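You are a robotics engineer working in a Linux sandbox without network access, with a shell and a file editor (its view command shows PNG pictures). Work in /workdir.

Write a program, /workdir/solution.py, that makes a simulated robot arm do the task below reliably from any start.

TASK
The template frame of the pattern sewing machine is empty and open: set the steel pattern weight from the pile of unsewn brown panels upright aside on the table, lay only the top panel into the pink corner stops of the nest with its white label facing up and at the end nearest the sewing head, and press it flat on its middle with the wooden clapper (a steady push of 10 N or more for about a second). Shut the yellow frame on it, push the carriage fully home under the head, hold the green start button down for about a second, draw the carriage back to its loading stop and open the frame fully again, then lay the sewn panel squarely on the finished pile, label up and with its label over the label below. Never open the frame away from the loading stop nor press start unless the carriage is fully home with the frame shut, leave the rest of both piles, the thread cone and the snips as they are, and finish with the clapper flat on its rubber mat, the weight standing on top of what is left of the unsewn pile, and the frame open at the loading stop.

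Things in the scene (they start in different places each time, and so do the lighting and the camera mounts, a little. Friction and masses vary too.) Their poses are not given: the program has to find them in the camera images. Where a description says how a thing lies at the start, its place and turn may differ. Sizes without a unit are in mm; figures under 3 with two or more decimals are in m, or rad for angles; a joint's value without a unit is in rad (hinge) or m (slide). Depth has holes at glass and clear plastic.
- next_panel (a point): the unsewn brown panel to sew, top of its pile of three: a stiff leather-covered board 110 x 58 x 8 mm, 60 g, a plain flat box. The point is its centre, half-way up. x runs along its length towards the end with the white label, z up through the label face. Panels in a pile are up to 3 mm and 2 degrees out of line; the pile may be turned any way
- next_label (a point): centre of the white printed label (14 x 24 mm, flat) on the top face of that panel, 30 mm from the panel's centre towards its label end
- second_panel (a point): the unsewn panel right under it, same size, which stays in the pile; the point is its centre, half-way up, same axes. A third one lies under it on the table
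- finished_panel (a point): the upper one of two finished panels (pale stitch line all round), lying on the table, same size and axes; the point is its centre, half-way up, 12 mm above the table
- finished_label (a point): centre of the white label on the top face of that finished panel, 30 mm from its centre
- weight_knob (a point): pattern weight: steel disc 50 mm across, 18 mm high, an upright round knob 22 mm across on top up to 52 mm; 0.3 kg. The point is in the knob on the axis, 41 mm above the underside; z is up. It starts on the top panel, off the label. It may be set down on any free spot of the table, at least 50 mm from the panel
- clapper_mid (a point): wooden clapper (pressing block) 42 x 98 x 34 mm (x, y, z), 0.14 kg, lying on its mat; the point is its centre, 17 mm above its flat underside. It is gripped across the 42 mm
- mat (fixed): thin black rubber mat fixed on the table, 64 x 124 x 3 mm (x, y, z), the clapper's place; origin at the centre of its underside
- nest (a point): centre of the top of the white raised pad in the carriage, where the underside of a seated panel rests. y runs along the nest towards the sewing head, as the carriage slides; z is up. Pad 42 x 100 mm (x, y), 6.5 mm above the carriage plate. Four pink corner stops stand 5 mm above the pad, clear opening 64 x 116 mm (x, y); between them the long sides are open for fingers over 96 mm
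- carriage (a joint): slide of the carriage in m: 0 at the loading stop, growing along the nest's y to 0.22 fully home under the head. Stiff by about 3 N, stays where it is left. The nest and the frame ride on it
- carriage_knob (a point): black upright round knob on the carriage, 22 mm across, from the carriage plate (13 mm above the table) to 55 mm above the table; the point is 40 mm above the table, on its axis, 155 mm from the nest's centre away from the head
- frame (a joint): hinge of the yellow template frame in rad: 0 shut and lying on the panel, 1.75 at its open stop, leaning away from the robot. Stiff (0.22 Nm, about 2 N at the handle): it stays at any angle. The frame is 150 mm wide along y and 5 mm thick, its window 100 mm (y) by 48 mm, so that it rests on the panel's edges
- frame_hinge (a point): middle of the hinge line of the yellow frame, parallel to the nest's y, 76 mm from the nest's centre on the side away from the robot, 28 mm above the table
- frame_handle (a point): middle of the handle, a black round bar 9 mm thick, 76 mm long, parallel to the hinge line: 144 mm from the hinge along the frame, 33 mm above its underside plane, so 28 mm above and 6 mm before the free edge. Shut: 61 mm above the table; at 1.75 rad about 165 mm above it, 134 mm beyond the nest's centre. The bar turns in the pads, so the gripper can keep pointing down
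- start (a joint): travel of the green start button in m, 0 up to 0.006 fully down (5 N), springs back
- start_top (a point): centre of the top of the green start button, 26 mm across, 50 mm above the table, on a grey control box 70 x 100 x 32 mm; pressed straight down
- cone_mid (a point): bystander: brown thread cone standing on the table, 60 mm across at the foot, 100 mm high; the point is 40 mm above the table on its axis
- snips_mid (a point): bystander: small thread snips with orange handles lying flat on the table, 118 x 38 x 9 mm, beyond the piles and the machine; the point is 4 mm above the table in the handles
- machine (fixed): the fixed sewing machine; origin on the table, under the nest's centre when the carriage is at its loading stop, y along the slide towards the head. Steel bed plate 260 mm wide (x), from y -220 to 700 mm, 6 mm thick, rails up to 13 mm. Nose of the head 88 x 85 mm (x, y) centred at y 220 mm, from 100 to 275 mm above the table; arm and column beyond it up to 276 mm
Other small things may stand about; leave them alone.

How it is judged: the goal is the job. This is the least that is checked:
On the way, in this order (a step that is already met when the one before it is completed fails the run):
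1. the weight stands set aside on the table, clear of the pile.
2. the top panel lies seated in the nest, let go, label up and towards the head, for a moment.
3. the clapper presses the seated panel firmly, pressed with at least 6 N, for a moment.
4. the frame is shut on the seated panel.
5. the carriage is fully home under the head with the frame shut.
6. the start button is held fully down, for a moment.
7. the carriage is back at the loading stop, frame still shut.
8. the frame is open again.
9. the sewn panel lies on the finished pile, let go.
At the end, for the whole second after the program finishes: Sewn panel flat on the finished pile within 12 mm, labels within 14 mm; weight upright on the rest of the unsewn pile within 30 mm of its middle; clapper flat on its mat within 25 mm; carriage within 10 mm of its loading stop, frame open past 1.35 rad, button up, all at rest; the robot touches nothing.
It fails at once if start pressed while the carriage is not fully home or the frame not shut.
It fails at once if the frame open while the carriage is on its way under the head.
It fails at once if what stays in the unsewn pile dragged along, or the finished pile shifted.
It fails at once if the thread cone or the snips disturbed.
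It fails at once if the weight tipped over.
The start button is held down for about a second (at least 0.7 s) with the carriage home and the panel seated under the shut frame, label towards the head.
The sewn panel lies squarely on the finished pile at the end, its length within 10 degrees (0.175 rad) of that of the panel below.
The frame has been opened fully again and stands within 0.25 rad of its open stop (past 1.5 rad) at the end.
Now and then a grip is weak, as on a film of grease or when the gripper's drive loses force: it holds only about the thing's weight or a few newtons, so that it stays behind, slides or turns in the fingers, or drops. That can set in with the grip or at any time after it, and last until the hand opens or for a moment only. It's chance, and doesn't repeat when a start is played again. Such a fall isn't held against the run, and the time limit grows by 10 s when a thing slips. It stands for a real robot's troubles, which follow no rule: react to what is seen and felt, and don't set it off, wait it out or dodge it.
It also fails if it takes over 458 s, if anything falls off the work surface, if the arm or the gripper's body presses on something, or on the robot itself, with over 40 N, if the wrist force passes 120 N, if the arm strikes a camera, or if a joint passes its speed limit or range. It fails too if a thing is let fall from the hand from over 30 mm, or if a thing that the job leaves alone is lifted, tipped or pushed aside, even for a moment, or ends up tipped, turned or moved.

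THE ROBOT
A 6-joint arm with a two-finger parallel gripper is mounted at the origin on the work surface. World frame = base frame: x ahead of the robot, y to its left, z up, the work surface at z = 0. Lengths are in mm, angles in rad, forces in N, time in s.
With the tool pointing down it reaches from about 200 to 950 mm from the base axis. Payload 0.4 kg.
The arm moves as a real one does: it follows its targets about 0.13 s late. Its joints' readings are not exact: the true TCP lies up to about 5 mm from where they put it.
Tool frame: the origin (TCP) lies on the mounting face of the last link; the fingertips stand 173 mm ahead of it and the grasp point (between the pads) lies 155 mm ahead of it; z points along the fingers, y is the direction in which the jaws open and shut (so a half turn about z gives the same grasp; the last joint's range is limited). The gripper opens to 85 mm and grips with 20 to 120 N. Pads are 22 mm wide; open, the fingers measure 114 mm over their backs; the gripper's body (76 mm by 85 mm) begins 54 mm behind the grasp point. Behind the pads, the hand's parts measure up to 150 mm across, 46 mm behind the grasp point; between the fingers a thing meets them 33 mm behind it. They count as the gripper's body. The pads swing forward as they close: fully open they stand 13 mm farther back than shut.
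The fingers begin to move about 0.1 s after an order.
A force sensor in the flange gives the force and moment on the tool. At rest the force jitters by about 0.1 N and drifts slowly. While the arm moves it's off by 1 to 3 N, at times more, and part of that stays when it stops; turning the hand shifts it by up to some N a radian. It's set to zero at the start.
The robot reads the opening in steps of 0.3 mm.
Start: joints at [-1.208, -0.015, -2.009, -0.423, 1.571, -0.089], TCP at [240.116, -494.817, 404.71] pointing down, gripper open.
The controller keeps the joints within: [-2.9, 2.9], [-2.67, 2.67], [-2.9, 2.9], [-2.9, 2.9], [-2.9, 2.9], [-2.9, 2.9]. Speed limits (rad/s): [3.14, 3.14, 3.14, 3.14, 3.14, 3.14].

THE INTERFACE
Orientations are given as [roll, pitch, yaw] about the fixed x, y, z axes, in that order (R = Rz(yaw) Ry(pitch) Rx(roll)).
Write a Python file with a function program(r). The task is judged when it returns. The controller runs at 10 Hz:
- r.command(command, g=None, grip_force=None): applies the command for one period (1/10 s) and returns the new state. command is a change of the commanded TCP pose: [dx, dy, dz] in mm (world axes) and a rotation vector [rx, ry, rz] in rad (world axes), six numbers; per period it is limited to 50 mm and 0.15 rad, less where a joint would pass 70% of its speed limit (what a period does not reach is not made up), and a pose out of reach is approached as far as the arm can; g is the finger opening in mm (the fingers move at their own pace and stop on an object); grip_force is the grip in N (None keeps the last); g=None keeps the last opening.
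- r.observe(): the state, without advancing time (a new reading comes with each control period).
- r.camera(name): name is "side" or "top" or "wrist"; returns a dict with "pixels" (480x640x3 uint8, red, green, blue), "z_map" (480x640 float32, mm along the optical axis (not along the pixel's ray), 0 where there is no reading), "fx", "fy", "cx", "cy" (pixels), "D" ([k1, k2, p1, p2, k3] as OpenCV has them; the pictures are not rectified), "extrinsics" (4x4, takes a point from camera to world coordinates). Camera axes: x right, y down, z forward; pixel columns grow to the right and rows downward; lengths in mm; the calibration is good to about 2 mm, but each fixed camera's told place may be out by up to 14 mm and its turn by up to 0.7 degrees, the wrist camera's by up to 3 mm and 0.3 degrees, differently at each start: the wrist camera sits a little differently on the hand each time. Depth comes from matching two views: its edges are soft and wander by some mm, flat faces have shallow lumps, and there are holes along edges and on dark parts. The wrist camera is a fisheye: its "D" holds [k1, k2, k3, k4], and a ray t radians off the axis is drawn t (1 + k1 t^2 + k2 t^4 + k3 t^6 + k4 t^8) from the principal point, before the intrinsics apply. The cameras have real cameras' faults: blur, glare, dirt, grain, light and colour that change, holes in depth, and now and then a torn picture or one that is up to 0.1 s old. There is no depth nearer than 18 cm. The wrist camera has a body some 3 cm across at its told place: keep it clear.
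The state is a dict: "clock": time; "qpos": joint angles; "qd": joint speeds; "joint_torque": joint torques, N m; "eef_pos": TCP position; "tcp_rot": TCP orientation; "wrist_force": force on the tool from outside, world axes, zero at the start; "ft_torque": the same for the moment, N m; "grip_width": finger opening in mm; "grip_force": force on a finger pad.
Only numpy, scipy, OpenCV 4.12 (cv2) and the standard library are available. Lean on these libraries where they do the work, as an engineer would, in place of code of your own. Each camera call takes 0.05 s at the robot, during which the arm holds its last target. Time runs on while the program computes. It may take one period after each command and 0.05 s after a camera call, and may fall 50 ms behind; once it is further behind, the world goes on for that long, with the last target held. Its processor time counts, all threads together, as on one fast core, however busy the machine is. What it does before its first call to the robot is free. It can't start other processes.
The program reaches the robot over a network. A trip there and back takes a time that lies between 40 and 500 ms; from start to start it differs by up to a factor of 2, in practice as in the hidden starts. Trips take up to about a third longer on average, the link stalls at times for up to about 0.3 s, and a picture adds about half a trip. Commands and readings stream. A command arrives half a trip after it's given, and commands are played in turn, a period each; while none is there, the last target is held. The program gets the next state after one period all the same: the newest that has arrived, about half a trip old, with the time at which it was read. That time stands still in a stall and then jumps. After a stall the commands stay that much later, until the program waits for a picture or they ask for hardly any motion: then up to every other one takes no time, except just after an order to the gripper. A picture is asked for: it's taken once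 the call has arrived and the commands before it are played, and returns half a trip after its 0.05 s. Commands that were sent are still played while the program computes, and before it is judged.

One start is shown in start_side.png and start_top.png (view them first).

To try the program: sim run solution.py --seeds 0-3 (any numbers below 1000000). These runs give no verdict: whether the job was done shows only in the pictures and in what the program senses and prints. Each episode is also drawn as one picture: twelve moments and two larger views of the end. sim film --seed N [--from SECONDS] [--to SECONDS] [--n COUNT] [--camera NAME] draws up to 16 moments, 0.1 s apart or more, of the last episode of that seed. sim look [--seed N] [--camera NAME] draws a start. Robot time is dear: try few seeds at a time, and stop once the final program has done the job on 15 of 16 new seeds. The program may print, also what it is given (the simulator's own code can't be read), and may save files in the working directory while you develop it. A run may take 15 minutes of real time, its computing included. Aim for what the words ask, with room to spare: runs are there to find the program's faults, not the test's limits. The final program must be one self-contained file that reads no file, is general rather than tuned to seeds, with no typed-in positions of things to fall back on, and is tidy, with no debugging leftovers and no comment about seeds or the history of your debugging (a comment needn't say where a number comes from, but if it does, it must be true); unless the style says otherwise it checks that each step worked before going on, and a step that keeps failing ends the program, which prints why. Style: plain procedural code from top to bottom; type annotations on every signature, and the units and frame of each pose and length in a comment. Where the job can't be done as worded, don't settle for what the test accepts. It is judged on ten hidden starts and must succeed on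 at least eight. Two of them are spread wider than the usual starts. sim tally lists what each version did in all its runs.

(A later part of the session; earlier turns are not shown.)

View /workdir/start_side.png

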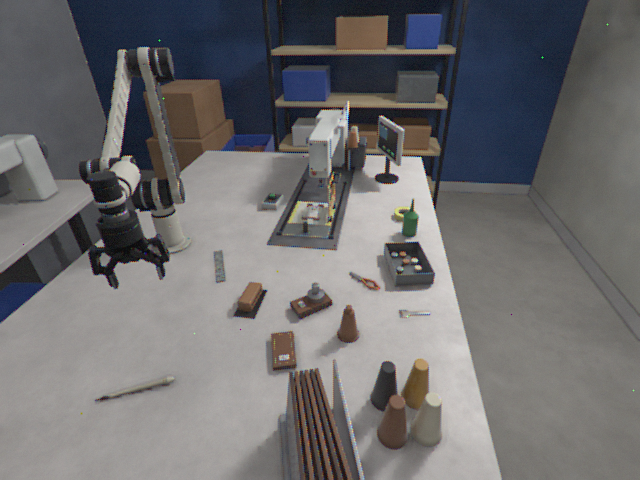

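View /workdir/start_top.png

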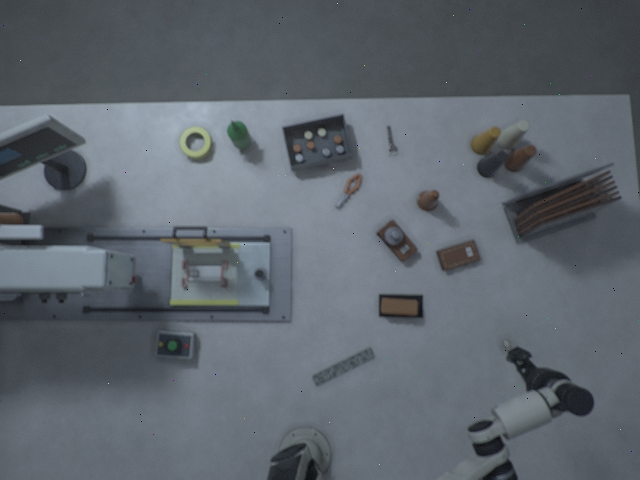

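```bash
cd /workdir; python3 - <<'E'
exec(open('dev/ed.py').read())
rep("(0.1 if felt else 0.05 * (target > 0)):\n            cell.frame = cell.frame if target > 0 else 0.0\n","(0.12 if felt else 0.05 * (target > 0)):\n            cell.frame = cell.frame if target > 0 else 0.0\n")
rep("        hold = bar_hold(cell, cell.frame)\n","        cell.frame = cell.frame if cell.frame > 0.08 else 0.0\n        hold = bar_hold(cell, cell.frame)\n")
rep("target > 0 and cell.slide > 6","target > 0 and cell.slide > 4")
rep('''    step(arm)
    return picture
''','''    step(arm)
    if np.linalg.norm(arm.state["eef_pos"] - arm.pos) > 2.5 and np.abs(arm.state["qd"]).max() < 0.015:
        arm.pos = arm.state["eef_pos"].copy()
    return picture
''')
rep('"""A wrist picture with the arm at rest in free air."""','"""A wrist picture with the arm at rest in free air; motion that was not reached is written off."""')
body("def snaps(","def make_survey(",'''def snaps(arm: Arm) -> Iterator[Picture]:
    """Wrist pictures from where the hand is, then from further aside, where glare falls elsewhere."""
    outward = heading(np.arctan2(arm.pos[1], arm.pos[0]))
    aside = outward * (-30 if arm.pos @ outward > 340 else 30)
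    for attempt in range(TRIES):
        if attempt:
            move(arm, arm.pos + aside)
        yield snap(arm)


''')
rep("start = min(height + thing.depth + 3 + hanging, arm.pos[2])","start = min(top + TIP + 6 + hanging, arm.pos[2])")
rep("It may have slid down in the fingers or hang askew by `hanging` mm, so the way\n    is felt.","It may have slid down or out of the fingers, or hang askew by `hanging` mm, so the\n    way is felt.")
body("def press_start(","# ----------------------------------------------------------------- the job",'''def hold_button(arm: Arm, button: Array) -> bool:
    """Press the button at a pose (world) with the shut fingers; True if it was at its stop for a second."""
    step(arm, opening=0.0)
    move(arm, np.append(button[:2], arm.pos[2]))
    move_to_height(arm, button[2] + TIP + 4)
    set_fingers(arm, 0.0)
    rest = mean_force(arm)[2]
    contact = feel(arm, DOWN, 6, 9, 9)
    held = contact is not None and abs(contact[2] - (button[2] + TIP - BUTTON_TRAVEL)) < 4
    if held:
        move_to_height(arm, contact[2] - 12 / STIFFNESS)
        # The link's delay makes up the rest of the second.
        since = arm.state["clock"]
        while arm.state["clock"] < since + 0.6:
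            step(arm)
        held = arm.state["wrist_force"][2] - rest > 7
    step(arm, opening=0.0)
    move_to_height(arm, CRUISE)
    return bool(held)


def press_start(arm: Arm, cell: Cell, guess: Array) -> None:
    """Hold the start button, near pose `guess` (world), fully down for a second."""
    if cell.frame > 0 or cell.slide != STROKE:
        raise StepFailed("start must not be pressed unless the carriage is home with the frame shut")
    guess = np.array([*guess[:2], cell.nest[2] + BUTTON_TOP, 0.0])
    clear_of_head = to_world(cell.nest, (to_local(cell.nest, guess[:3])[0], KNOB[1], CRUISE))
    move(arm, clear_of_head, cell.nest[3] - np.pi / 2)
    move(arm, np.append(guess[:2], CRUISE))
    for picture in snaps(arm):
        button, shown = fit(picture, BUTTON, guess, 28, 0)
        if shown > 0.7 and hold_button(arm, button):
            move(arm, clear_of_head)
            return
    raise StepFailed("the start button cannot be pressed")


''')
rep("    step(arm, opening=0.0)\n    move_to_height(arm, CRUISE)\n    return bool","    move_to_height(arm, CRUISE)\n    return bool")
rep("KNOB_WIDTH = 22.0\n","BUTTON_TOP = 50.0\nBUTTON_TRAVEL = 6.0\nKNOB_WIDTH = 22.0\n")
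body("def seat_pose(","def program(",'''def seat_pose(cell: Cell) -> Array:
    """Pose (world) of a panel seated in the nest, label towards the head."""
    return np.append(to_world(cell.nest, (0, 0, PAD_TOP + PANEL.height)), cell.nest[3] + np.pi / 2)


def move_weight(arm: Arm, cell: Cell, weight: Array, goal: Array) -> Array:
    """Stand the weight, now at a pose (world), at a goal; returns its new pose."""
    fetch(arm, cell, WEIGHT, weight, goal)
    weight = put_down(arm, cell, WEIGHT, goal, 12, np.pi)
    cell.survey.height[distance_map(cell.survey, weight) < WEIGHT.radius] = weight[2]
    return weight


def find_weight(arm: Arm, cell: Cell, guess: Array) -> Array:
    """Pose (world) of the weight, which is taken off the map as it is about to be moved."""
    weight = locate(arm, cell, WEIGHT, guess)
    under = distance_map(cell.survey, weight) < WEIGHT.radius + 8
    cell.survey.height[under] = np.minimum(cell.survey.height[under], weight[2] - WEIGHT.height)
    return weight


def return_clapper(arm: Arm, cell: Cell, mat: Array) -> None:
    """Put the held clapper back at its pose (world) on the mat."""
    options = wrist_yaws(mat, mat[3], np.pi)
    yaw = options[np.argmin([abs(option - arm.yaw) + cramp(cell, CLAPPER, mat, option) for option in options])]
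    lost = carry(arm, cell, CLAPPER, mat, yaw)
    if lost is not None:
        print("the clapper was dropped")
        let_go(arm, CLAPPER)
        fetch(arm, cell, CLAPPER, find_again(arm, cell, CLAPPER, np.array([*lost[:2], CLAPPER.height + 5, lost[3]])), mat)
    put_down(arm, cell, CLAPPER, mat, 8, 0.2)


def load_nest(arm: Arm, cell: Cell, panel: Array, clapper: Array) -> None:
    """Seat the panel from pose `panel` and press it with the clapper from near `clapper` (world)."""
    for _ in range(TRIES):
        fetch(arm, cell, PANEL, panel, seat_pose(cell))
        panel = put_down(arm, cell, PANEL, seat_pose(cell), 2.8, 0.05)
        print("panel seated")
        clapper = locate(arm, cell, CLAPPER, clapper)
        press_panel(arm, cell, clapper, panel)
        return_clapper(arm, cell, clapper)
        print("panel pressed")
        if view_frame(arm, cell, 25, cell.frame - 0.05, cell.frame + 0.05) < 0.3:
            read_frame(arm, cell, False)
        panel, shown = fit_thing(snap(arm), PANEL, seat_pose(cell), 14, 0.15)
        if shown < 0.7 or not lies_at(PANEL, panel, seat_pose(cell), 4.5, 0.08):
            step(arm, opening=PANEL.opening)
            panel = locate(arm, cell, PANEL, seat_pose(cell))
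        if lies_at(PANEL, panel, seat_pose(cell), 4.5, 0.08):
            return
        print("the panel has left its seat")
        panel = find_again(arm, cell, PANEL, panel)
    raise StepFailed("the panel does not stay in the nest")


def sew_panel(arm: Arm) -> None:
    """The whole job, step by step; all poses are in the world."""
    cell, places = survey_cell(arm)
    finished = calibrate(arm, cell, places["finished"])
    map_error = (finished - places["finished"])[:3]
    cell.survey.shift = map_error[:2]
    for pose in (cell.nest, *places.values()):
        pose[:3] += map_error

    weight = find_weight(arm, cell, places["weight"])
    spot = free_spot(cell.survey, cell.nest, weight, 80)
    weight = move_weight(arm, cell, weight, np.array([*spot[:2], map_error[2] + WEIGHT.height, 0.0]))
    print("weight set aside")

    measure_machine(arm, cell)
    unsewn = locate(arm, cell, PANEL, places["unsewn"])
    unsewn[2] = touch(arm, cell, unsewn, grasp_yaws(arm, cell, PANEL, unsewn, seat_pose(cell))[0], 4)
    rest_of_pile = unsewn - (0, 0, PANEL.height, 0)
    cell.piles = [finished, rest_of_pile]
    load_nest(arm, cell, unsewn, places["clapper"])

    swing_frame(arm, cell, 0.0)
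    slide_carriage(arm, cell, STROKE)
    press_start(arm, cell, places["button"])
    slide_carriage(arm, cell, 0.0)
    swing_frame(arm, cell, FULLY_OPEN)
    if cell.slide > 5:
        slide_carriage(arm, cell, 0.0)
    print("panel sewn")

    on_finished = finished + (0, 0, PANEL.height, 0)
    step(arm, opening=PANEL.opening)
    fetch(arm, cell, PANEL, locate(arm, cell, PANEL, seat_pose(cell)), on_finished)
    put_down(arm, cell, PANEL, on_finished, 6, 0.08)
    print("panel on the finished pile")

    move_weight(arm, cell, find_weight(arm, cell, weight), rest_of_pile + (0, 0, WEIGHT.height, 0))
    print("weight back on the pile: job done")


''')
save()
E
cat solution.py; awk 'length>120' solution.py
```

```bash
cd /workdir; cat > dev/sv.py <<'E'

import pickle
def program(r):
    s=r.observe();arm=Arm(r,s,s['eef_pos'].copy(),float(s['tcp_rot'][2]))
    move(arm,PARK);pause(arm,3);p=r.camera('top');pickle.dump(p,open('/workdir/dev/data/top_%d.pkl'%(int(abs(p['extrinsics'][0,3])*1000)%100000),'wb'))
E
cat solution.py dev/sv.py > dev/run2.py; sim run dev/run2.py --seeds 100-139 | grep -c ran
cat > dev/t6.py <<'E'
from u import *
import glob
exec(open('solution.py').read())
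ims=[]
for f in sorted(glob.glob('dev/data/top_*')):
    s=make_survey(pickle.load(open(f,'rb')));b=find_blocks(s);m=find_machine(s);g=find_button(s)
    im=np.clip(s.colour*150,0,255).astype('u1')[...,::-1].copy();c=lambda p:tuple(((p[:2]-MAP_LOW)/2).astype(int)[::-1].tolist())
    if len(b)<4: print(f,b.keys());
    else:
        t=free_spot(s,m,b['finished'],35);s.height[distance_map(s,b['weight'])<36]=22;w=free_spot(s,m,b['weight'],80)
        cv2.circle(im,c(t),5,(0,255,0),2);cv2.circle(im,c(w),12,(0,0,255),2)
        print(m,to_local(m,g[:3])[:2],round(np.linalg.norm((t-b['finished'][:3])[:2])),round(np.linalg.norm((w-b['weight'][:3])[:2])),round(s.height[:75].max()))
    for k,p in b.items(): cv2.putText(im,k[0],c(p),0,.9,(255,255,0),2)
    cv2.line(im,c(m),c(to_world(m,KNOB)),(255,0,255),2);cv2.circle(im,c(g),8,(0,255,255),2)
    ims.append(cv2.resize(im[20:350,60:620],None,fx=.7,fy=.7,interpolation=cv2.INTER_AREA))
cv2.imwrite('dev/a.png',grid(ims,5))
E
python3 dev/t6.py
```

View /workdir/dev/a.png

```text
"""Sew one panel on the pattern sewing machine.

Units are mm, rad, N and s throughout.  "World" is the robot's base frame as
the joint readings give it.  A pose is the array [x, y, z, yaw]: an origin in
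the world and a turn about the vertical.  The hand always points down; its yaw
is the heading of the tool's x axis (the camera's side), and the jaws close
across that heading.
"""
from dataclasses import dataclass, field
from typing import Any, Iterator

import cv2
import numpy as np
from scipy import ndimage, optimize
from scipy.spatial.transform import Rotation

Array = np.ndarray
Picture = dict[str, Any]

# The hand; lengths in mm, tool frame.
TIP = 173.0                        # TCP to the shut fingertips
CAMERA = np.array([82.0, -23.0, 31.0])  # wrist camera's nominal place
WRIST_RANGE = 2.82                 # rad of the last joint that are used
CRUISE = 290.0                     # TCP height at which the empty hand clears the things on the table
OVER_FRAME = 368.0                 # TCP height at which it clears the frame at any angle
DOWN = np.array([0.0, 0.0, -1.0])
TRIES = 4                          # of each step
PRESS = 16.0                       # N of the clapper on the panel
STIFFNESS = 14.0                   # N/mm of the arm against a vertical push
PARK = np.array([50.0, -500.0, 400.0])  # TCP, world, out of the top camera's way

# The top camera's map of the table; mm, world.
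MAP_LOW = np.array([150.0, -750.0])
MAP_HIGH = np.array([950.0, 650.0])
CELL = 2.0


class StepFailed(Exception):
    """A step of the job could not be done."""


@dataclass
class Arm:
    """The robot and what is known about it."""
    r: Any
    state: dict[str, Any]   # newest reading
    pos: Array              # commanded TCP position, mm, world
    yaw: float              # commanded heading, rad, not wrapped
    # Correction to the wrist camera's told pose: shift (mm), turn (rad), camera frame.
    mount: Array = field(default_factory=lambda: np.zeros(6))
    # Readings since the list was last cleared: TCP pose (world) and finger opening (mm).
    trail: list[tuple[Array, float]] = field(default_factory=list)


@dataclass
class Survey:
    """The table seen from the top camera, on the map's grid ([x, y] cells)."""
    height: Array           # mm above the table
    unseen: Array           # True where the depth has a hole
    colour: Array           # RGB as a share of the bare table's
    # What to add to a place on the map to have it in the world, mm.
    shift: Array = field(default_factory=lambda: np.zeros(2))


# ---------------------------------------------------------------- geometry

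def wrap(angle: float, period: float = 2 * np.pi) -> float:
    """The angle brought within half a period of zero."""
    return (angle + period / 2) % period - period / 2


def heading(yaw: float) -> Array:
    """Horizontal unit vector, world."""
    return np.array([np.cos(yaw), np.sin(yaw), 0.0])


def to_world(pose: Array, points: Any) -> Array:
    """Points given in the pose's frame (mm), in the world."""
    return pose[:3] + np.asarray(points, float) @ Rotation.from_euler("z", pose[3]).as_matrix().T


def to_local(pose: Array, points: Array) -> Array:
    """Points given in the world (mm), in the pose's frame."""
    return (points - pose[:3]) @ Rotation.from_euler("z", pose[3]).as_matrix()


def reach_of_tips(opening: float) -> float:
    """TCP to fingertips (mm) at an opening (mm): the pads swing on an arc."""
    return TIP - 56.8 + float(np.sqrt(57.15 ** 2 - (opening / 2 - 6.2) ** 2))


def wrist_yaws(place: Array, yaw: float, period: float) -> list[float]:
    """The headings yaw + k * period that the last joint allows over a place (mm, world)."""
    base = np.arctan2(place[1], place[0]) - 50.0 / np.hypot(place[0], place[1])
    turns = wrap(yaw, period) + period * np.arange(-12, 13)
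    return [round(float(turn), 6) for turn in turns if abs(turn - base) < WRIST_RANGE]


# ------------------------------------------------------------------ motion

def step(arm: Arm, shift: Any = (0, 0, 0), turn: float = 0.0,
         opening: float | None = None, force: float | None = None) -> None:
    """One control period: shift in mm (world), turn in rad, opening in mm, force in N."""
    arm.state = arm.r.command([*map(float, shift), 0.0, 0.0, float(turn)], opening, force)
    arm.pos = arm.pos + shift
    arm.yaw += turn
    arm.trail.append((np.append(arm.state["eef_pos"], arm.state["tcp_rot"][2]), arm.state["grip_width"]))


def pause(arm: Arm, periods: int) -> None:
    """Hold the target."""
    for _ in range(periods):
        step(arm)


def ease(periods: float) -> Array:
    """Shares of a smooth move that are done after each of its periods."""
    count = max(2, int(np.ceil(periods)))
    return (1 - np.cos(np.linspace(0, np.pi, count + 1)[1:])) / 2


def move(arm: Arm, target: Array, yaw: float | None = None, speed: float = 200.0) -> None:
    """Send the TCP straight to a target (mm, world) at a mean speed in mm/s."""
    start, start_yaw = arm.pos, arm.yaw
    turn = 0.0 if yaw is None else yaw - start_yaw
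    length = float(np.linalg.norm(target - start))
    if length < 0.05 and abs(turn) < 1e-3:
        return
    for share in ease(10 * max(length / speed, np.sqrt(length / 180.0), abs(turn) / 0.85)):
        step(arm, start + share * (target - start) - arm.pos, start_yaw + share * turn - arm.yaw)


def move_to_height(arm: Arm, z: float, speed: float = 200.0) -> None:
    """Send the TCP straight up or down to z (mm, world)."""
    move(arm, np.array([*arm.pos[:2], z]), speed=speed)


def settle(arm: Arm) -> None:
    """Wait until the readings show the arm at rest at its target."""
    for _ in range(16):
        step(arm)
        if (np.linalg.norm(arm.state["eef_pos"] - arm.pos) < 1.2
                and abs(wrap(arm.state["tcp_rot"][2] - arm.yaw)) < 0.01
                and np.abs(arm.state["qd"]).max() < 0.015):
            return


def mean_force(arm: Arm, periods: int = 3) -> Array:
    """Wrist force (N, world) averaged while the target is held."""
    forces = []
    for _ in range(periods):
        step(arm)
        forces.append(arm.state["wrist_force"])
    return np.mean(forces, axis=0)


def set_fingers(arm: Arm, opening: float, force: float | None = None) -> float:
    """Order an opening (mm) and return the width at which the fingers stop."""
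    widths = [arm.state["grip_width"]]
    ordered = arm.state["clock"]
    step(arm, opening=opening, force=force)
    clock = ordered
    while arm.state["clock"] < ordered + 4.0:
        step(arm)
        if arm.state["clock"] == clock:
            continue
        clock = arm.state["clock"]
        widths.append(arm.state["grip_width"])
        began = abs(widths[-1] - widths[0]) > 1.0 or clock > ordered + 1.5
        if abs(widths[-1] - opening) < 0.8 or (began and len(widths) > 3 and np.ptp(widths[-3:]) < 0.4):
            break
    return arm.state["grip_width"]


def feel(arm: Arm, way: Array, brisk: float, slow: float, limit: float) -> Array | None:
    """Creep along a unit vector (world), `brisk` and then `slow` mm, until `limit` N push back.

    The target is kept within a short lead of the readings (longer sideways, where
    the arm is softer), which bounds the force whatever the link's delay.  Returns
    the TCP position read at the contact (mm, world), or None if nothing was met.
    """
    settle(arm)
    rest = mean_force(arm, 2)
    start = arm.pos @ way
    lag = (arm.pos - arm.state["eef_pos"]) @ way
    for _ in range(400):
        gone = arm.pos @ way - start
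        ahead = (arm.pos - arm.state["eef_pos"]) @ way - lag
        if gone > brisk + slow - 0.01 and ahead < 0.5:
            break
        lead = np.clip(brisk - (gone - ahead), 1.5, 4.5) * (2 - abs(way[2]))
        step(arm, way * min(np.clip(lead - ahead, 0.08, lead / 4), brisk + slow - gone))
        if (rest - arm.state["wrist_force"]) @ way > limit:
            contact = arm.state["eef_pos"].copy()
            step(arm, -way * max((arm.pos - contact) @ way - lag - 0.2, 0.0))
            return contact
    return None


# ----------------------------------------------------------------- cameras

def intrinsics(picture: Picture) -> Array:
    """OpenCV's camera matrix."""
    return np.array([[picture["fx"], 0, picture["cx"]], [0, picture["fy"], picture["cy"]], [0, 0, 1.0]])


def project(picture: Picture, points: Array) -> Array:
    """Pixels at which points (mm, world) are drawn."""
    pose = picture["extrinsics"]
    local = (points.reshape(-1, 1, 3) - pose[:3, 3]) @ pose[:3, :3]
    lens = cv2.fisheye if len(picture["D"]) == 4 else cv2
    pixels = lens.projectPoints(local, np.zeros(3), np.zeros(3), intrinsics(picture), np.asarray(picture["D"]))[0]
    return pixels.reshape(*points.shape[:-1], 2)


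def remounted(picture: Picture, mount: Array) -> Picture:
    """The picture with its camera shifted (mm) and turned (rad) in the camera frame."""
    change = np.eye(4)
    change[:3, :3] = Rotation.from_rotvec(mount[3:]).as_matrix()
    change[:3, 3] = mount[:3]
    return {**picture, "extrinsics": picture["extrinsics"] @ change}


def snap(arm: Arm) -> Picture:
    """A wrist picture with the arm at rest in free air; motion that was not reached is written off."""
    pause(arm, 5)
    picture = remounted(arm.r.camera("wrist"), arm.mount)
    step(arm)
    if np.linalg.norm(arm.state["eef_pos"] - arm.pos) > 2.5 and np.abs(arm.state["qd"]).max() < 0.015:
        arm.pos = arm.state["eef_pos"].copy()
    return picture


def snaps(arm: Arm) -> Iterator[Picture]:
    """Wrist pictures from where the hand is, then from further aside, where glare falls elsewhere."""
    outward = heading(np.arctan2(arm.pos[1], arm.pos[0]))
    aside = outward * (-30 if arm.pos @ outward > 340 else 30)
    for attempt in range(TRIES):
        if attempt:
            move(arm, arm.pos + aside)
        yield snap(arm)


def make_survey(picture: Picture) -> Survey:
    """Height and colour maps from a top picture, levelled on the table's own plane."""
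    rows, columns = np.nonzero(picture["z_map"] > 0)
    pixels = np.stack([columns, rows], axis=1).astype(np.float32)[:, None]
    rays = cv2.undistortPoints(pixels, intrinsics(picture), np.asarray(picture["D"]))[:, 0]
    local = np.c_[rays, np.ones(len(rays))] * picture["z_map"][rows, columns, None]
    pose = picture["extrinsics"].copy()
    table = local[::11] @ pose[:3, :3].T + pose[:3, 3]
    table = table[np.abs(table[:, 2]) < 35]
    terms = np.c_[table[:, :2], np.ones(len(table))]
    flat = np.ones(len(table), bool)
    for tolerance in (8, 5, 3, 3):
        plane = np.linalg.lstsq(terms[flat], table[flat, 2], rcond=None)[0]
        flat = np.abs(terms @ plane - table[:, 2]) < tolerance
    pose[2, 3] -= plane @ [*pose[:2, 3], 1]
    pose[:3, :3] = Rotation.from_rotvec([-plane[1], plane[0], 0]).as_matrix() @ pose[:3, :3]

    points = local @ pose[:3, :3].T + pose[:3, 3]
    x, y = np.mgrid[MAP_LOW[0]:MAP_HIGH[0]:CELL, MAP_LOW[1]:MAP_HIGH[1]:CELL]
    cells = np.round((points[:, :2] - MAP_LOW) / CELL).astype(int)
    inside = ((cells >= 0) & (cells < x.shape)).all(axis=1)
    height = np.full(x.shape, -np.inf, np.float32)
    np.maximum.at(height, tuple(cells[inside].T), points[inside, 2])
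    gap, nearest = ndimage.distance_transform_edt(np.isinf(height), return_indices=True)
    height = cv2.medianBlur(height[tuple(nearest)], 5)

    grid = project({**picture, "extrinsics": pose}, np.dstack([x, y, np.full_like(x, 22.0)]))
    colour = cv2.remap(cv2.medianBlur(picture["pixels"], 3), grid.astype(np.float32), None,
                       cv2.INTER_LINEAR).astype(np.float32) + 4
    return Survey(height, gap > 2, colour / np.median(colour[np.abs(height) < 4], axis=0))


# ------------------------------------------------- rough finding, from above

def redness(colour: Array) -> Array:
    """How far red outweighs green, as a share of the brightness."""
    return (colour[..., 0] - colour[..., 1]) / colour.sum(axis=-1)


def map_places(survey: Survey, mask: Array) -> Array:
    """Places (x, y in mm, world) of the masked cells."""
    return MAP_LOW + survey.shift + CELL * np.argwhere(mask)


def distance_map(survey: Survey, place: Array) -> Array:
    """Each cell's horizontal distance (mm) from a place in the world."""
    x, y = np.indices(survey.height.shape, sparse=True)
    cell = (place[:2] - survey.shift - MAP_LOW) / CELL
    return CELL * np.hypot(x - cell[0], y - cell[1])


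def find_blocks(survey: Survey) -> dict[str, Array]:
    """Poses (world) of the tops of both piles, the clapper and the weight, as far as they are seen."""
    red = redness(survey.colour)
    raised = ndimage.binary_fill_holes(np.where(survey.unseen, red > 0.04, survey.height > 10))
    labels, count = ndimage.label(ndimage.binary_opening(raised, iterations=4))
    # Length, width, height of the top face and greatest height, mm, as soft depth shows them.
    looks = {"unsewn": (115, 64, 24, 67), "finished": (112, 60, 16, 20), "clapper": (106, 51, 34, 39)}
    found, misfits = {}, dict.fromkeys(looks, 16.0)
    for index in range(1, count + 1):
        blob = labels == index
        centre, sides, degrees = cv2.minAreaRect(map_places(survey, blob).astype(np.float32))
        if np.percentile(red[blob], 70) < 0.025:
            continue
        seen = np.array([max(sides), min(sides), *np.percentile(survey.height[blob], [50, 97])])
        yaw = np.radians(degrees + 90 * (sides[1] > sides[0]))
        for name, look in looks.items():
            misfit = np.sum(((seen - look) / [9, 7, 3.5, 9]) ** 2)
            if misfit < misfits[name]:
                misfits[name] = misfit
                found[name] = np.array([*centre, 37.0 if name == "clapper" else look[2], yaw])
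                if name == "unsewn":
                    knob = blob & (survey.height > seen[3] - 18)
                    found["weight"] = np.array([*map_places(survey, knob).mean(axis=0), 76.0, yaw])
    return found


def find_machine(survey: Survey) -> Array:
    """Pose of the machine (world), by its pink stops, yellow strip, rails and knob."""
    colour = survey.colour
    grey = colour.mean(axis=2)
    cues = [np.clip(redness(colour), 0, 0.05),
            np.clip((colour[..., 1] - colour[..., 2]) / colour.sum(axis=2), 0, 0.1),
            np.clip(1 - grey / cv2.blur(grey, (21, 21)), 0, 0.4)]
    half = 95
    dx, dy = CELL * np.mgrid[-half:half + 1, -half:half + 1]
    best = (-np.inf, None)
    for yaw in np.radians(np.arange(-32, 33, 2.0)):
        x, y = dx * np.cos(yaw) + dy * np.sin(yaw), dy * np.cos(yaw) - dx * np.sin(yaw)
        shapes = [np.exp(-((abs(x) - 27) / 10) ** 2 - ((abs(y) - 59) / 6) ** 2),
                  (abs(x + 79) < 8) & (abs(y) < 94),
                  ((abs(abs(x) - 100) < 7) & (abs(y) < 160)) | (np.hypot(x, y + 155) < 12)]
        score = sum(cv2.matchTemplate(cue, shape.astype(np.float32), cv2.TM_CCOEFF_NORMED)
                    for cue, shape in zip(cues, shapes))
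< truncated lines 338-897 >
    yaw = nearest_yaw(arm, pose, arm.yaw, 2 * np.pi) if in_machine(cell, pose) else float(np.arctan2(pose[1], pose[0]))
    pose[2] = touch(arm, cell, np.append(pose[:2], min(under, 60) / 2 + thing.height), yaw, min(under, 60) / 2 + 10)
    if thing is PANEL and any(lies_at(PANEL, pose, pile, 9, 0.15) and pose[2] < pile[2] + 4 for pile in cell.piles):
        raise StepFailed("the lost panel cannot be told from the piles")
    step(arm, opening=thing.opening)
    return locate(arm, cell, thing, pose)


def fetch(arm: Arm, cell: Cell, thing: Thing, pose: Array, goal: Array) -> None:
    """Take a thing from a pose and hold it above a goal (world), taking it again if it slips."""
    for _ in range(TRIES):
        take_yaw, put_yaw = grasp_yaws(arm, cell, thing, pose, goal)
        if not take(arm, cell, thing, pose, take_yaw):
            print(f"the {thing.name} stayed behind")
            let_go(arm, thing)
            before, pose = pose, locate(arm, cell, thing, pose)
            if not lies_at(thing, pose, before, 5, np.pi):
                pose = find_again(arm, cell, thing, pose)
            continue
        lost = carry(arm, cell, thing, goal, put_yaw)
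        if lost is None:
            return
        print(f"the {thing.name} was dropped")
        let_go(arm, thing)
        pose = find_again(arm, cell, thing, np.array([*lost[:2], thing.height + 5, pose[3] + lost[3] - take_yaw]))
    raise StepFailed(f"the {thing.name} keeps slipping")


def put_down(arm: Arm, cell: Cell, thing: Thing, goal: Array, slack: float, skew: float) -> Array:
    """Put the thing held above a goal down within `slack` mm and `skew` rad of it; returns its pose (world)."""
    for _ in range(TRIES):
        if thing is PANEL:
            lay_panel(arm, goal)
        else:
            lower(arm, thing, goal[2])
        let_go(arm, thing)
        pose, shown = fit_thing(snap(arm), thing, goal, 14, 0.15)
        if shown < 0.75 or not lies_at(thing, pose, goal, slack, skew):
            pose = locate(arm, cell, thing, goal, 30, 0.4)
        if lies_at(thing, pose, goal, slack, skew):
            return pose
        print(f"the {thing.name} lies badly")
        fetch(arm, cell, thing, find_again(arm, cell, thing, pose), goal)
    raise StepFailed(f"the {thing.name} cannot be put in its place")


def lies_at(thing: Thing, pose: Array, goal: Array, slack: float, skew: float) -> bool:
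    """Whether a pose is within `slack` mm, along and across, and `skew` rad of a goal."""
    return bool(np.abs(to_local(goal, pose[:3])[:2]).max() < slack
                and abs(wrap(pose[3] - goal[3], thing.symmetry)) < skew)


def push_steadily(arm: Arm, unloaded: float) -> bool:
    """Push down with the held clapper for a second; False if it gives in the fingers.

    `unloaded` is the vertical wrist force (N) with the clapper hanging free.
    """
    floor = arm.state["eef_pos"][2] - 4
    move(arm, arm.pos + DOWN * PRESS / STIFFNESS)
    pause(arm, 5)
    since = arm.state["clock"]
    for _ in range(80):
        push = arm.state["wrist_force"][2] - unloaded
        if push < 0.75 * PRESS:
            since = arm.state["clock"]
        if arm.state["clock"] > since + 1.0:
            return True
        if arm.state["eef_pos"][2] < floor:
            break
        step(arm, DOWN * np.clip(0.15 * (PRESS - push) / STIFFNESS, -0.15, 0.15))
    return False


def press_panel(arm: Arm, cell: Cell, clapper: Array, seat: Array) -> None:
    """Press the middle of the panel at `seat` with the clapper from pose `clapper` (world), and keep hold of it."""
    goal = seat + (0, 0, CLAPPER.height, 0)
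    for _ in range(TRIES):
        fetch(arm, cell, CLAPPER, clapper, goal)
        unloaded = mean_force(arm)[2]
        high = lower(arm, CLAPPER, goal[2])
        if high is not None and abs(high) < 5 and push_steadily(arm, unloaded) and lift(arm, CLAPPER):
            return
        print("the clapper slipped")
        let_go(arm, CLAPPER)
        clapper = find_again(arm, cell, CLAPPER, goal)
    raise StepFailed("the panel cannot be pressed")


# ------------------------------------------------------------- the machine

def bar_hold(cell: Cell, angle: float) -> Array:
    """TCP position (mm, world) that holds the handle with the frame at an angle (rad)."""
    return to_world(cell.nest, HINGE + Rotation.from_euler("y", angle).apply(BAR) + (0, 0, TIP - 14))


def swing_held_frame(arm: Arm, cell: Cell, target: float) -> bool:
    """Swing the gripped frame to a stop at angle `target` (rad); True if the stop was felt there."""
    start = cell.frame
    near = max(start, target - 0.04) if target > 0 else min(start, 0.2)
    rest = mean_force(arm, 2)
    give = 0.0
    for share in ease(abs(near - start) * 28):
        angle = start + share * (near - start)
        outward = bar_hold(cell, angle) - (0, 0, TIP - 14) - to_world(cell.nest, HINGE)
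        outward /= np.linalg.norm(outward)
        load = arm.state["wrist_force"] - rest
        give = float(np.clip(give + 0.005 * load @ outward, -4, 4))
        step(arm, bar_hold(cell, angle) + give * outward - arm.pos)
        if np.linalg.norm(load) > 45 or not holding(arm, BAR_WIDTH):
            return False
    way = bar_hold(cell, target) - bar_hold(cell, near - 1e-3 * np.sign(target - 1))
    length = float(np.linalg.norm(way))
    contact = feel(arm, way / length, max(length - 3, 0), 9, 8)
    return bool(contact is not None and holding(arm, BAR_WIDTH)
                and abs((contact - bar_hold(cell, target)) @ way) / length < 5)


def swing_frame(arm: Arm, cell: Cell, target: float) -> None:
    """Shut the frame (target 0) or, only at the loading stop, open it fully (rad) by its handle."""
    for _ in range(TRIES):
        if target > 0 and cell.slide > 4:
            slide_carriage(arm, cell, 0.0)
        cell.frame = cell.frame if cell.frame > 0.08 else 0.0
        hold = bar_hold(cell, cell.frame)
        step(arm, opening=BAR_OPENING, force=20.0)
        travel(arm, cell, hold - 22 * DOWN, cell.nest[3] - np.pi / 2, OVER_FRAME if cell.frame > 0.1 else CRUISE)
        felt = grip(arm, hold, 17, BAR_OPENING, BAR_WIDTH, 20.0) and swing_held_frame(arm, cell, target)
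        set_fingers(arm, BAR_OPENING)
        move(arm, arm.pos - 30 * DOWN, speed=60)
        read_frame(arm, cell, felt == (target > 0))
        if abs(cell.frame - target) < (0.12 if felt else 0.05 * (target > 0)):
            cell.frame = cell.frame if target > 0 else 0.0
            return
        print(f"the frame stands at {cell.frame:.2f} rad")
    raise StepFailed("the frame cannot be " + ("opened" if target > 0 else "shut"))


def slide_carriage(arm: Arm, cell: Cell, target: float) -> None:
    """Slide the carriage by its knob to the loading stop (target 0) or home (mm), and feel the stop."""
    if target > 0 and cell.frame > 0:
        raise StepFailed("the carriage must not go under the head with the frame open")
    way = heading(cell.nest[3] + np.pi / 2) * (1 if target > 0 else -1)
    for _ in range(TRIES):
        bed = slid(cell.nest, -cell.slide)
        hold = to_world(cell.nest, KNOB + (0, 0, TIP - 25))
        length = abs(target - cell.slide)
        step(arm, opening=42.0, force=25.0)
        move(arm, np.append(hold[:2], max(arm.pos[2], CRUISE)), cell.nest[3])
        move(arm, hold - 28 * DOWN)
        contact = None
        if grip(arm, hold, 25, 42.0, KNOB_WIDTH, 25.0):
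            quick = max(length - 9, 0)
            move(arm, hold + quick * way, speed=70)
            contact = feel(arm, way, max(length - quick - 3, 0), 14, 8)
        felt = contact is not None and holding(arm, KNOB_WIDTH) and abs((contact - hold) @ way - length) < 7
        set_fingers(arm, 42.0)
        move_to_height(arm, CRUISE)
        if felt:
            cell.nest = slid(cell.nest, np.sign(target - 1) * ((contact - hold) @ way - 1))
            cell.slide = target
            return
        cell.slide, shown = fit_slide(snap(arm), PLATE, bed, -8, STROKE + 8)
        if shown < 0.3:
            raise StepFailed("the carriage's knob cannot be seen")
        cell.nest = slid(bed, cell.slide)
        print(f"the carriage stands at {cell.slide:.0f} mm")
    raise StepFailed("the carriage does not reach its stop")


def hold_button(arm: Arm, button: Array) -> bool:
    """Press the button at a pose (world) with the shut fingers; True if it was at its stop for a second."""
    step(arm, opening=0.0)
    move(arm, np.append(button[:2], arm.pos[2]))
    move_to_height(arm, button[2] + TIP + 4)
    set_fingers(arm, 0.0)
    rest = mean_force(arm)[2]
    contact = feel(arm, DOWN, 6, 9, 9)
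    held = contact is not None and abs(contact[2] - (button[2] + TIP - BUTTON_TRAVEL)) < 4
    if held:
        move_to_height(arm, contact[2] - 12 / STIFFNESS)
        # The link's delay makes up the rest of the second.
        since = arm.state["clock"]
        while arm.state["clock"] < since + 0.6:
            step(arm)
        held = arm.state["wrist_force"][2] - rest > 7
    move_to_height(arm, CRUISE)
    return bool(held)


def press_start(arm: Arm, cell: Cell, guess: Array) -> None:
    """Hold the start button, near pose `guess` (world), fully down for a second."""
    if cell.frame > 0 or cell.slide != STROKE:
        raise StepFailed("start must not be pressed unless the carriage is home with the frame shut")
    guess = np.array([*guess[:2], cell.nest[2] + BUTTON_TOP, 0.0])
    clear_of_head = to_world(cell.nest, (to_local(cell.nest, guess[:3])[0], KNOB[1], CRUISE))
    move(arm, clear_of_head, cell.nest[3] - np.pi / 2)
    move(arm, np.append(guess[:2], CRUISE))
    for picture in snaps(arm):
        button, shown = fit(picture, BUTTON, guess, 28, 0)
        if shown > 0.7 and hold_button(arm, button):
            move(arm, clear_of_head)
            return
    raise StepFailed("the start button cannot be pressed")


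# ----------------------------------------------------------------- the job

def seat_pose(cell: Cell) -> Array:
    """Pose (world) of a panel seated in the nest, label towards the head."""
    return np.append(to_world(cell.nest, (0, 0, PAD_TOP + PANEL.height)), cell.nest[3] + np.pi / 2)


def move_weight(arm: Arm, cell: Cell, weight: Array, goal: Array) -> Array:
    """Stand the weight, now at a pose (world), at a goal; returns its new pose."""
    fetch(arm, cell, WEIGHT, weight, goal)
    weight = put_down(arm, cell, WEIGHT, goal, 12, np.pi)
    cell.survey.height[distance_map(cell.survey, weight) < WEIGHT.radius] = weight[2]
    return weight


def find_weight(arm: Arm, cell: Cell, guess: Array) -> Array:
    """Pose (world) of the weight, which is taken off the map as it is about to be moved."""
    weight = locate(arm, cell, WEIGHT, guess)
    under = distance_map(cell.survey, weight) < WEIGHT.radius + 8
    cell.survey.height[under] = np.minimum(cell.survey.height[under], weight[2] - WEIGHT.height)
    return weight


def return_clapper(arm: Arm, cell: Cell, mat: Array) -> None:
    """Put the held clapper back at its pose (world) on the mat."""
    options = wrist_yaws(mat, mat[3], np.pi)
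    yaw = options[np.argmin([abs(option - arm.yaw) + cramp(cell, CLAPPER, mat, option) for option in options])]
    lost = carry(arm, cell, CLAPPER, mat, yaw)
    if lost is not None:
        print("the clapper was dropped")
        let_go(arm, CLAPPER)
        fetch(arm, cell, CLAPPER, find_again(arm, cell, CLAPPER, np.array([*lost[:2], CLAPPER.height + 5, lost[3]])), mat)
    put_down(arm, cell, CLAPPER, mat, 8, 0.2)


def load_nest(arm: Arm, cell: Cell, panel: Array, clapper: Array) -> None:
    """Seat the panel from pose `panel` and press it with the clapper from near `clapper` (world)."""
    for _ in range(TRIES):
        fetch(arm, cell, PANEL, panel, seat_pose(cell))
        panel = put_down(arm, cell, PANEL, seat_pose(cell), 2.8, 0.05)
        print("panel seated")
        clapper = locate(arm, cell, CLAPPER, clapper)
        press_panel(arm, cell, clapper, panel)
        return_clapper(arm, cell, clapper)
        print("panel pressed")
        if view_frame(arm, cell, 25, cell.frame - 0.05, cell.frame + 0.05) < 0.3:
            read_frame(arm, cell, False)
        panel, shown = fit_thing(snap(arm), PANEL, seat_pose(cell), 14, 0.15)
        if shown < 0.7 or not lies_at(PANEL, panel, seat_pose(cell), 4.5, 0.08):
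            step(arm, opening=PANEL.opening)
            panel = locate(arm, cell, PANEL, seat_pose(cell))
        if lies_at(PANEL, panel, seat_pose(cell), 4.5, 0.08):
            return
        print("the panel has left its seat")
        panel = find_again(arm, cell, PANEL, panel)
    raise StepFailed("the panel does not stay in the nest")


def sew_panel(arm: Arm) -> None:
    """The whole job, step by step; all poses are in the world."""
    cell, places = survey_cell(arm)
    finished = calibrate(arm, cell, places["finished"])
    map_error = (finished - places["finished"])[:3]
    cell.survey.shift = map_error[:2]
    for pose in (cell.nest, *places.values()):
        pose[:3] += map_error

    weight = find_weight(arm, cell, places["weight"])
    spot = free_spot(cell.survey, cell.nest, weight, 80)
    weight = move_weight(arm, cell, weight, np.array([*spot[:2], map_error[2] + WEIGHT.height, 0.0]))
    print("weight set aside")

    measure_machine(arm, cell)
    unsewn = locate(arm, cell, PANEL, places["unsewn"])
    unsewn[2] = touch(arm, cell, unsewn, grasp_yaws(arm, cell, PANEL, unsewn, seat_pose(cell))[0], 4)
    rest_of_pile = unsewn - (0, 0, PANEL.height, 0)
    cell.piles = [finished, rest_of_pile]
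    load_nest(arm, cell, unsewn, places["clapper"])

    swing_frame(arm, cell, 0.0)
    slide_carriage(arm, cell, STROKE)
    press_start(arm, cell, places["button"])
    slide_carriage(arm, cell, 0.0)
    swing_frame(arm, cell, FULLY_OPEN)
    if cell.slide > 5:
        slide_carriage(arm, cell, 0.0)
    print("panel sewn")

    on_finished = finished + (0, 0, PANEL.height, 0)
    step(arm, opening=PANEL.opening)
    fetch(arm, cell, PANEL, locate(arm, cell, PANEL, seat_pose(cell)), on_finished)
    put_down(arm, cell, PANEL, on_finished, 6, 0.08)
    print("panel on the finished pile")

    move_weight(arm, cell, find_weight(arm, cell, weight), rest_of_pile + (0, 0, WEIGHT.height, 0))
    print("weight back on the pile: job done")


def program(r: Any) -> None:
    """Do the job, or say why it had to be given up."""
    state = r.observe()
    arm = Arm(r, state, np.array(state["eef_pos"], float), float(state["tcp_rot"][2]))
    try:
        sew_panel(arm)
    except StepFailed as reason:
        print(f"Given up: {reason}.")
    settle(arm)
    return spots[np.argmin([np.linalg.norm(spot[:2] - near[:2]) + 2 * tallest(survey, near, spot, 45) for spot in spots])]
            pose, shown = fit_thing(picture, thing, guess, min(reach + 15 * attempt, 80), min(turn * (1 + attempt), 1.6))
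        fetch(arm, cell, CLAPPER, find_again(arm, cell, CLAPPER, np.array([*lost[:2], CLAPPER.height + 5, lost[3]])), mat)
```

```text
40
[524.   232.     0.     0.07] [-190.18   61.42] 65 118 25
[554.   188.     0.     0.03] [-185.98  118.56] 68 119 17
[496.  272.    0.   -0.1] [-180.36   51.43] 66 202 35
[508.  214.    0.    0.1] [-173.38  110.73] 69 122 34
[458.   262.     0.     0.03] [-179.31   80.31] 66 118 52
[528.   212.     0.    -0.07] [-198.93   92.35] 66 118 14
[540.   258.     0.    -0.07] [-187.37   99.17] 66 118 15
[452. 240.   0.   0.] [-178.  116.] 66 129 50
[546.   208.     0.    -0.03] [-195.23   89.24] 66 118 16
[476. 284.   0.   0.] [-200.   92.] 68 118 54
[520.   208.     0.    -0.07] [-206.21   81.81] 66 118 38
[468. 322.   0.   0.] [-184.   40.] 65 124 47
[488.   194.     0.     0.07] [-150.46   84.7 ] 66 120 35
[538.   176.     0.     0.03] [-189.9  120.7] 66 123 17
[522.   304.     0.    -0.03] [-162.55   70.37] 72 118 19
[474. 230.   0.   0.] [-172.  118.] 70 118 47
[518.   308.     0.    -0.07] [-194.32   26.51] 63 124 33
[528.  218.    0.    0.1] [-157.56   88.96] 78 119 13
[466.   212.     0.     0.03] [-157.15  141.57] 65 119 50
[456.   246.     0.     0.07] [-158.06  119.32] 69 120 51
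[532.   240.     0.    -0.03] [-177.92   51.82] 69 118 16
[494.   242.     0.    -0.07] [-198.75  118.42] 63 120 49
[470.   228.     0.     0.07] [-155.33  101.08] 70 121 45
[504.   204.     0.     0.03] [-189.9  120.7] 67 144 47
[548.   120.     0.     0.03] [-181.56  130.42] 67 120 13
[460.  290.    0.    0.1] [-163.73   49.39] 69 119 51
[476. 268.   0.   0.] [-192.   70.] 68 119 50
[524.   274.     0.    -0.03] [-193.58   99.3 ] 77 119 14
[540.  200.    0.   -0.1] [-185.81   64.93] 69 119 15
[494.   184.     0.     0.03] [-180.05  116.35] 65 117 45
[546.   188.     0.    -0.07] [-198.37   84.37] 67 119 13
[562.   242.     0.    -0.03] [-196.19   59.19] 68 137 14
[536.  172.    0.    0.1] [-152.34  138.68] 68 129 14
[548.   278.     0.    -0.07] [-189.59   44.88] 66 118 12
[484.   320.     0.     0.07] [-156.72   81.13] 69 119 37
[512.   188.     0.     0.03] [-155.32   79.47] 69 118 14
[478. 240.   0.   0.] [-194.   86.] 68 118 50
[506.   282.     0.    -0.03] [-161.25   90.43] 66 120 17
[518.   270.     0.    -0.07] [-168.53   30.32] 72 119 14
[498.   224.     0.     0.03] [-179.03   88.3 ] 72 120 39
```

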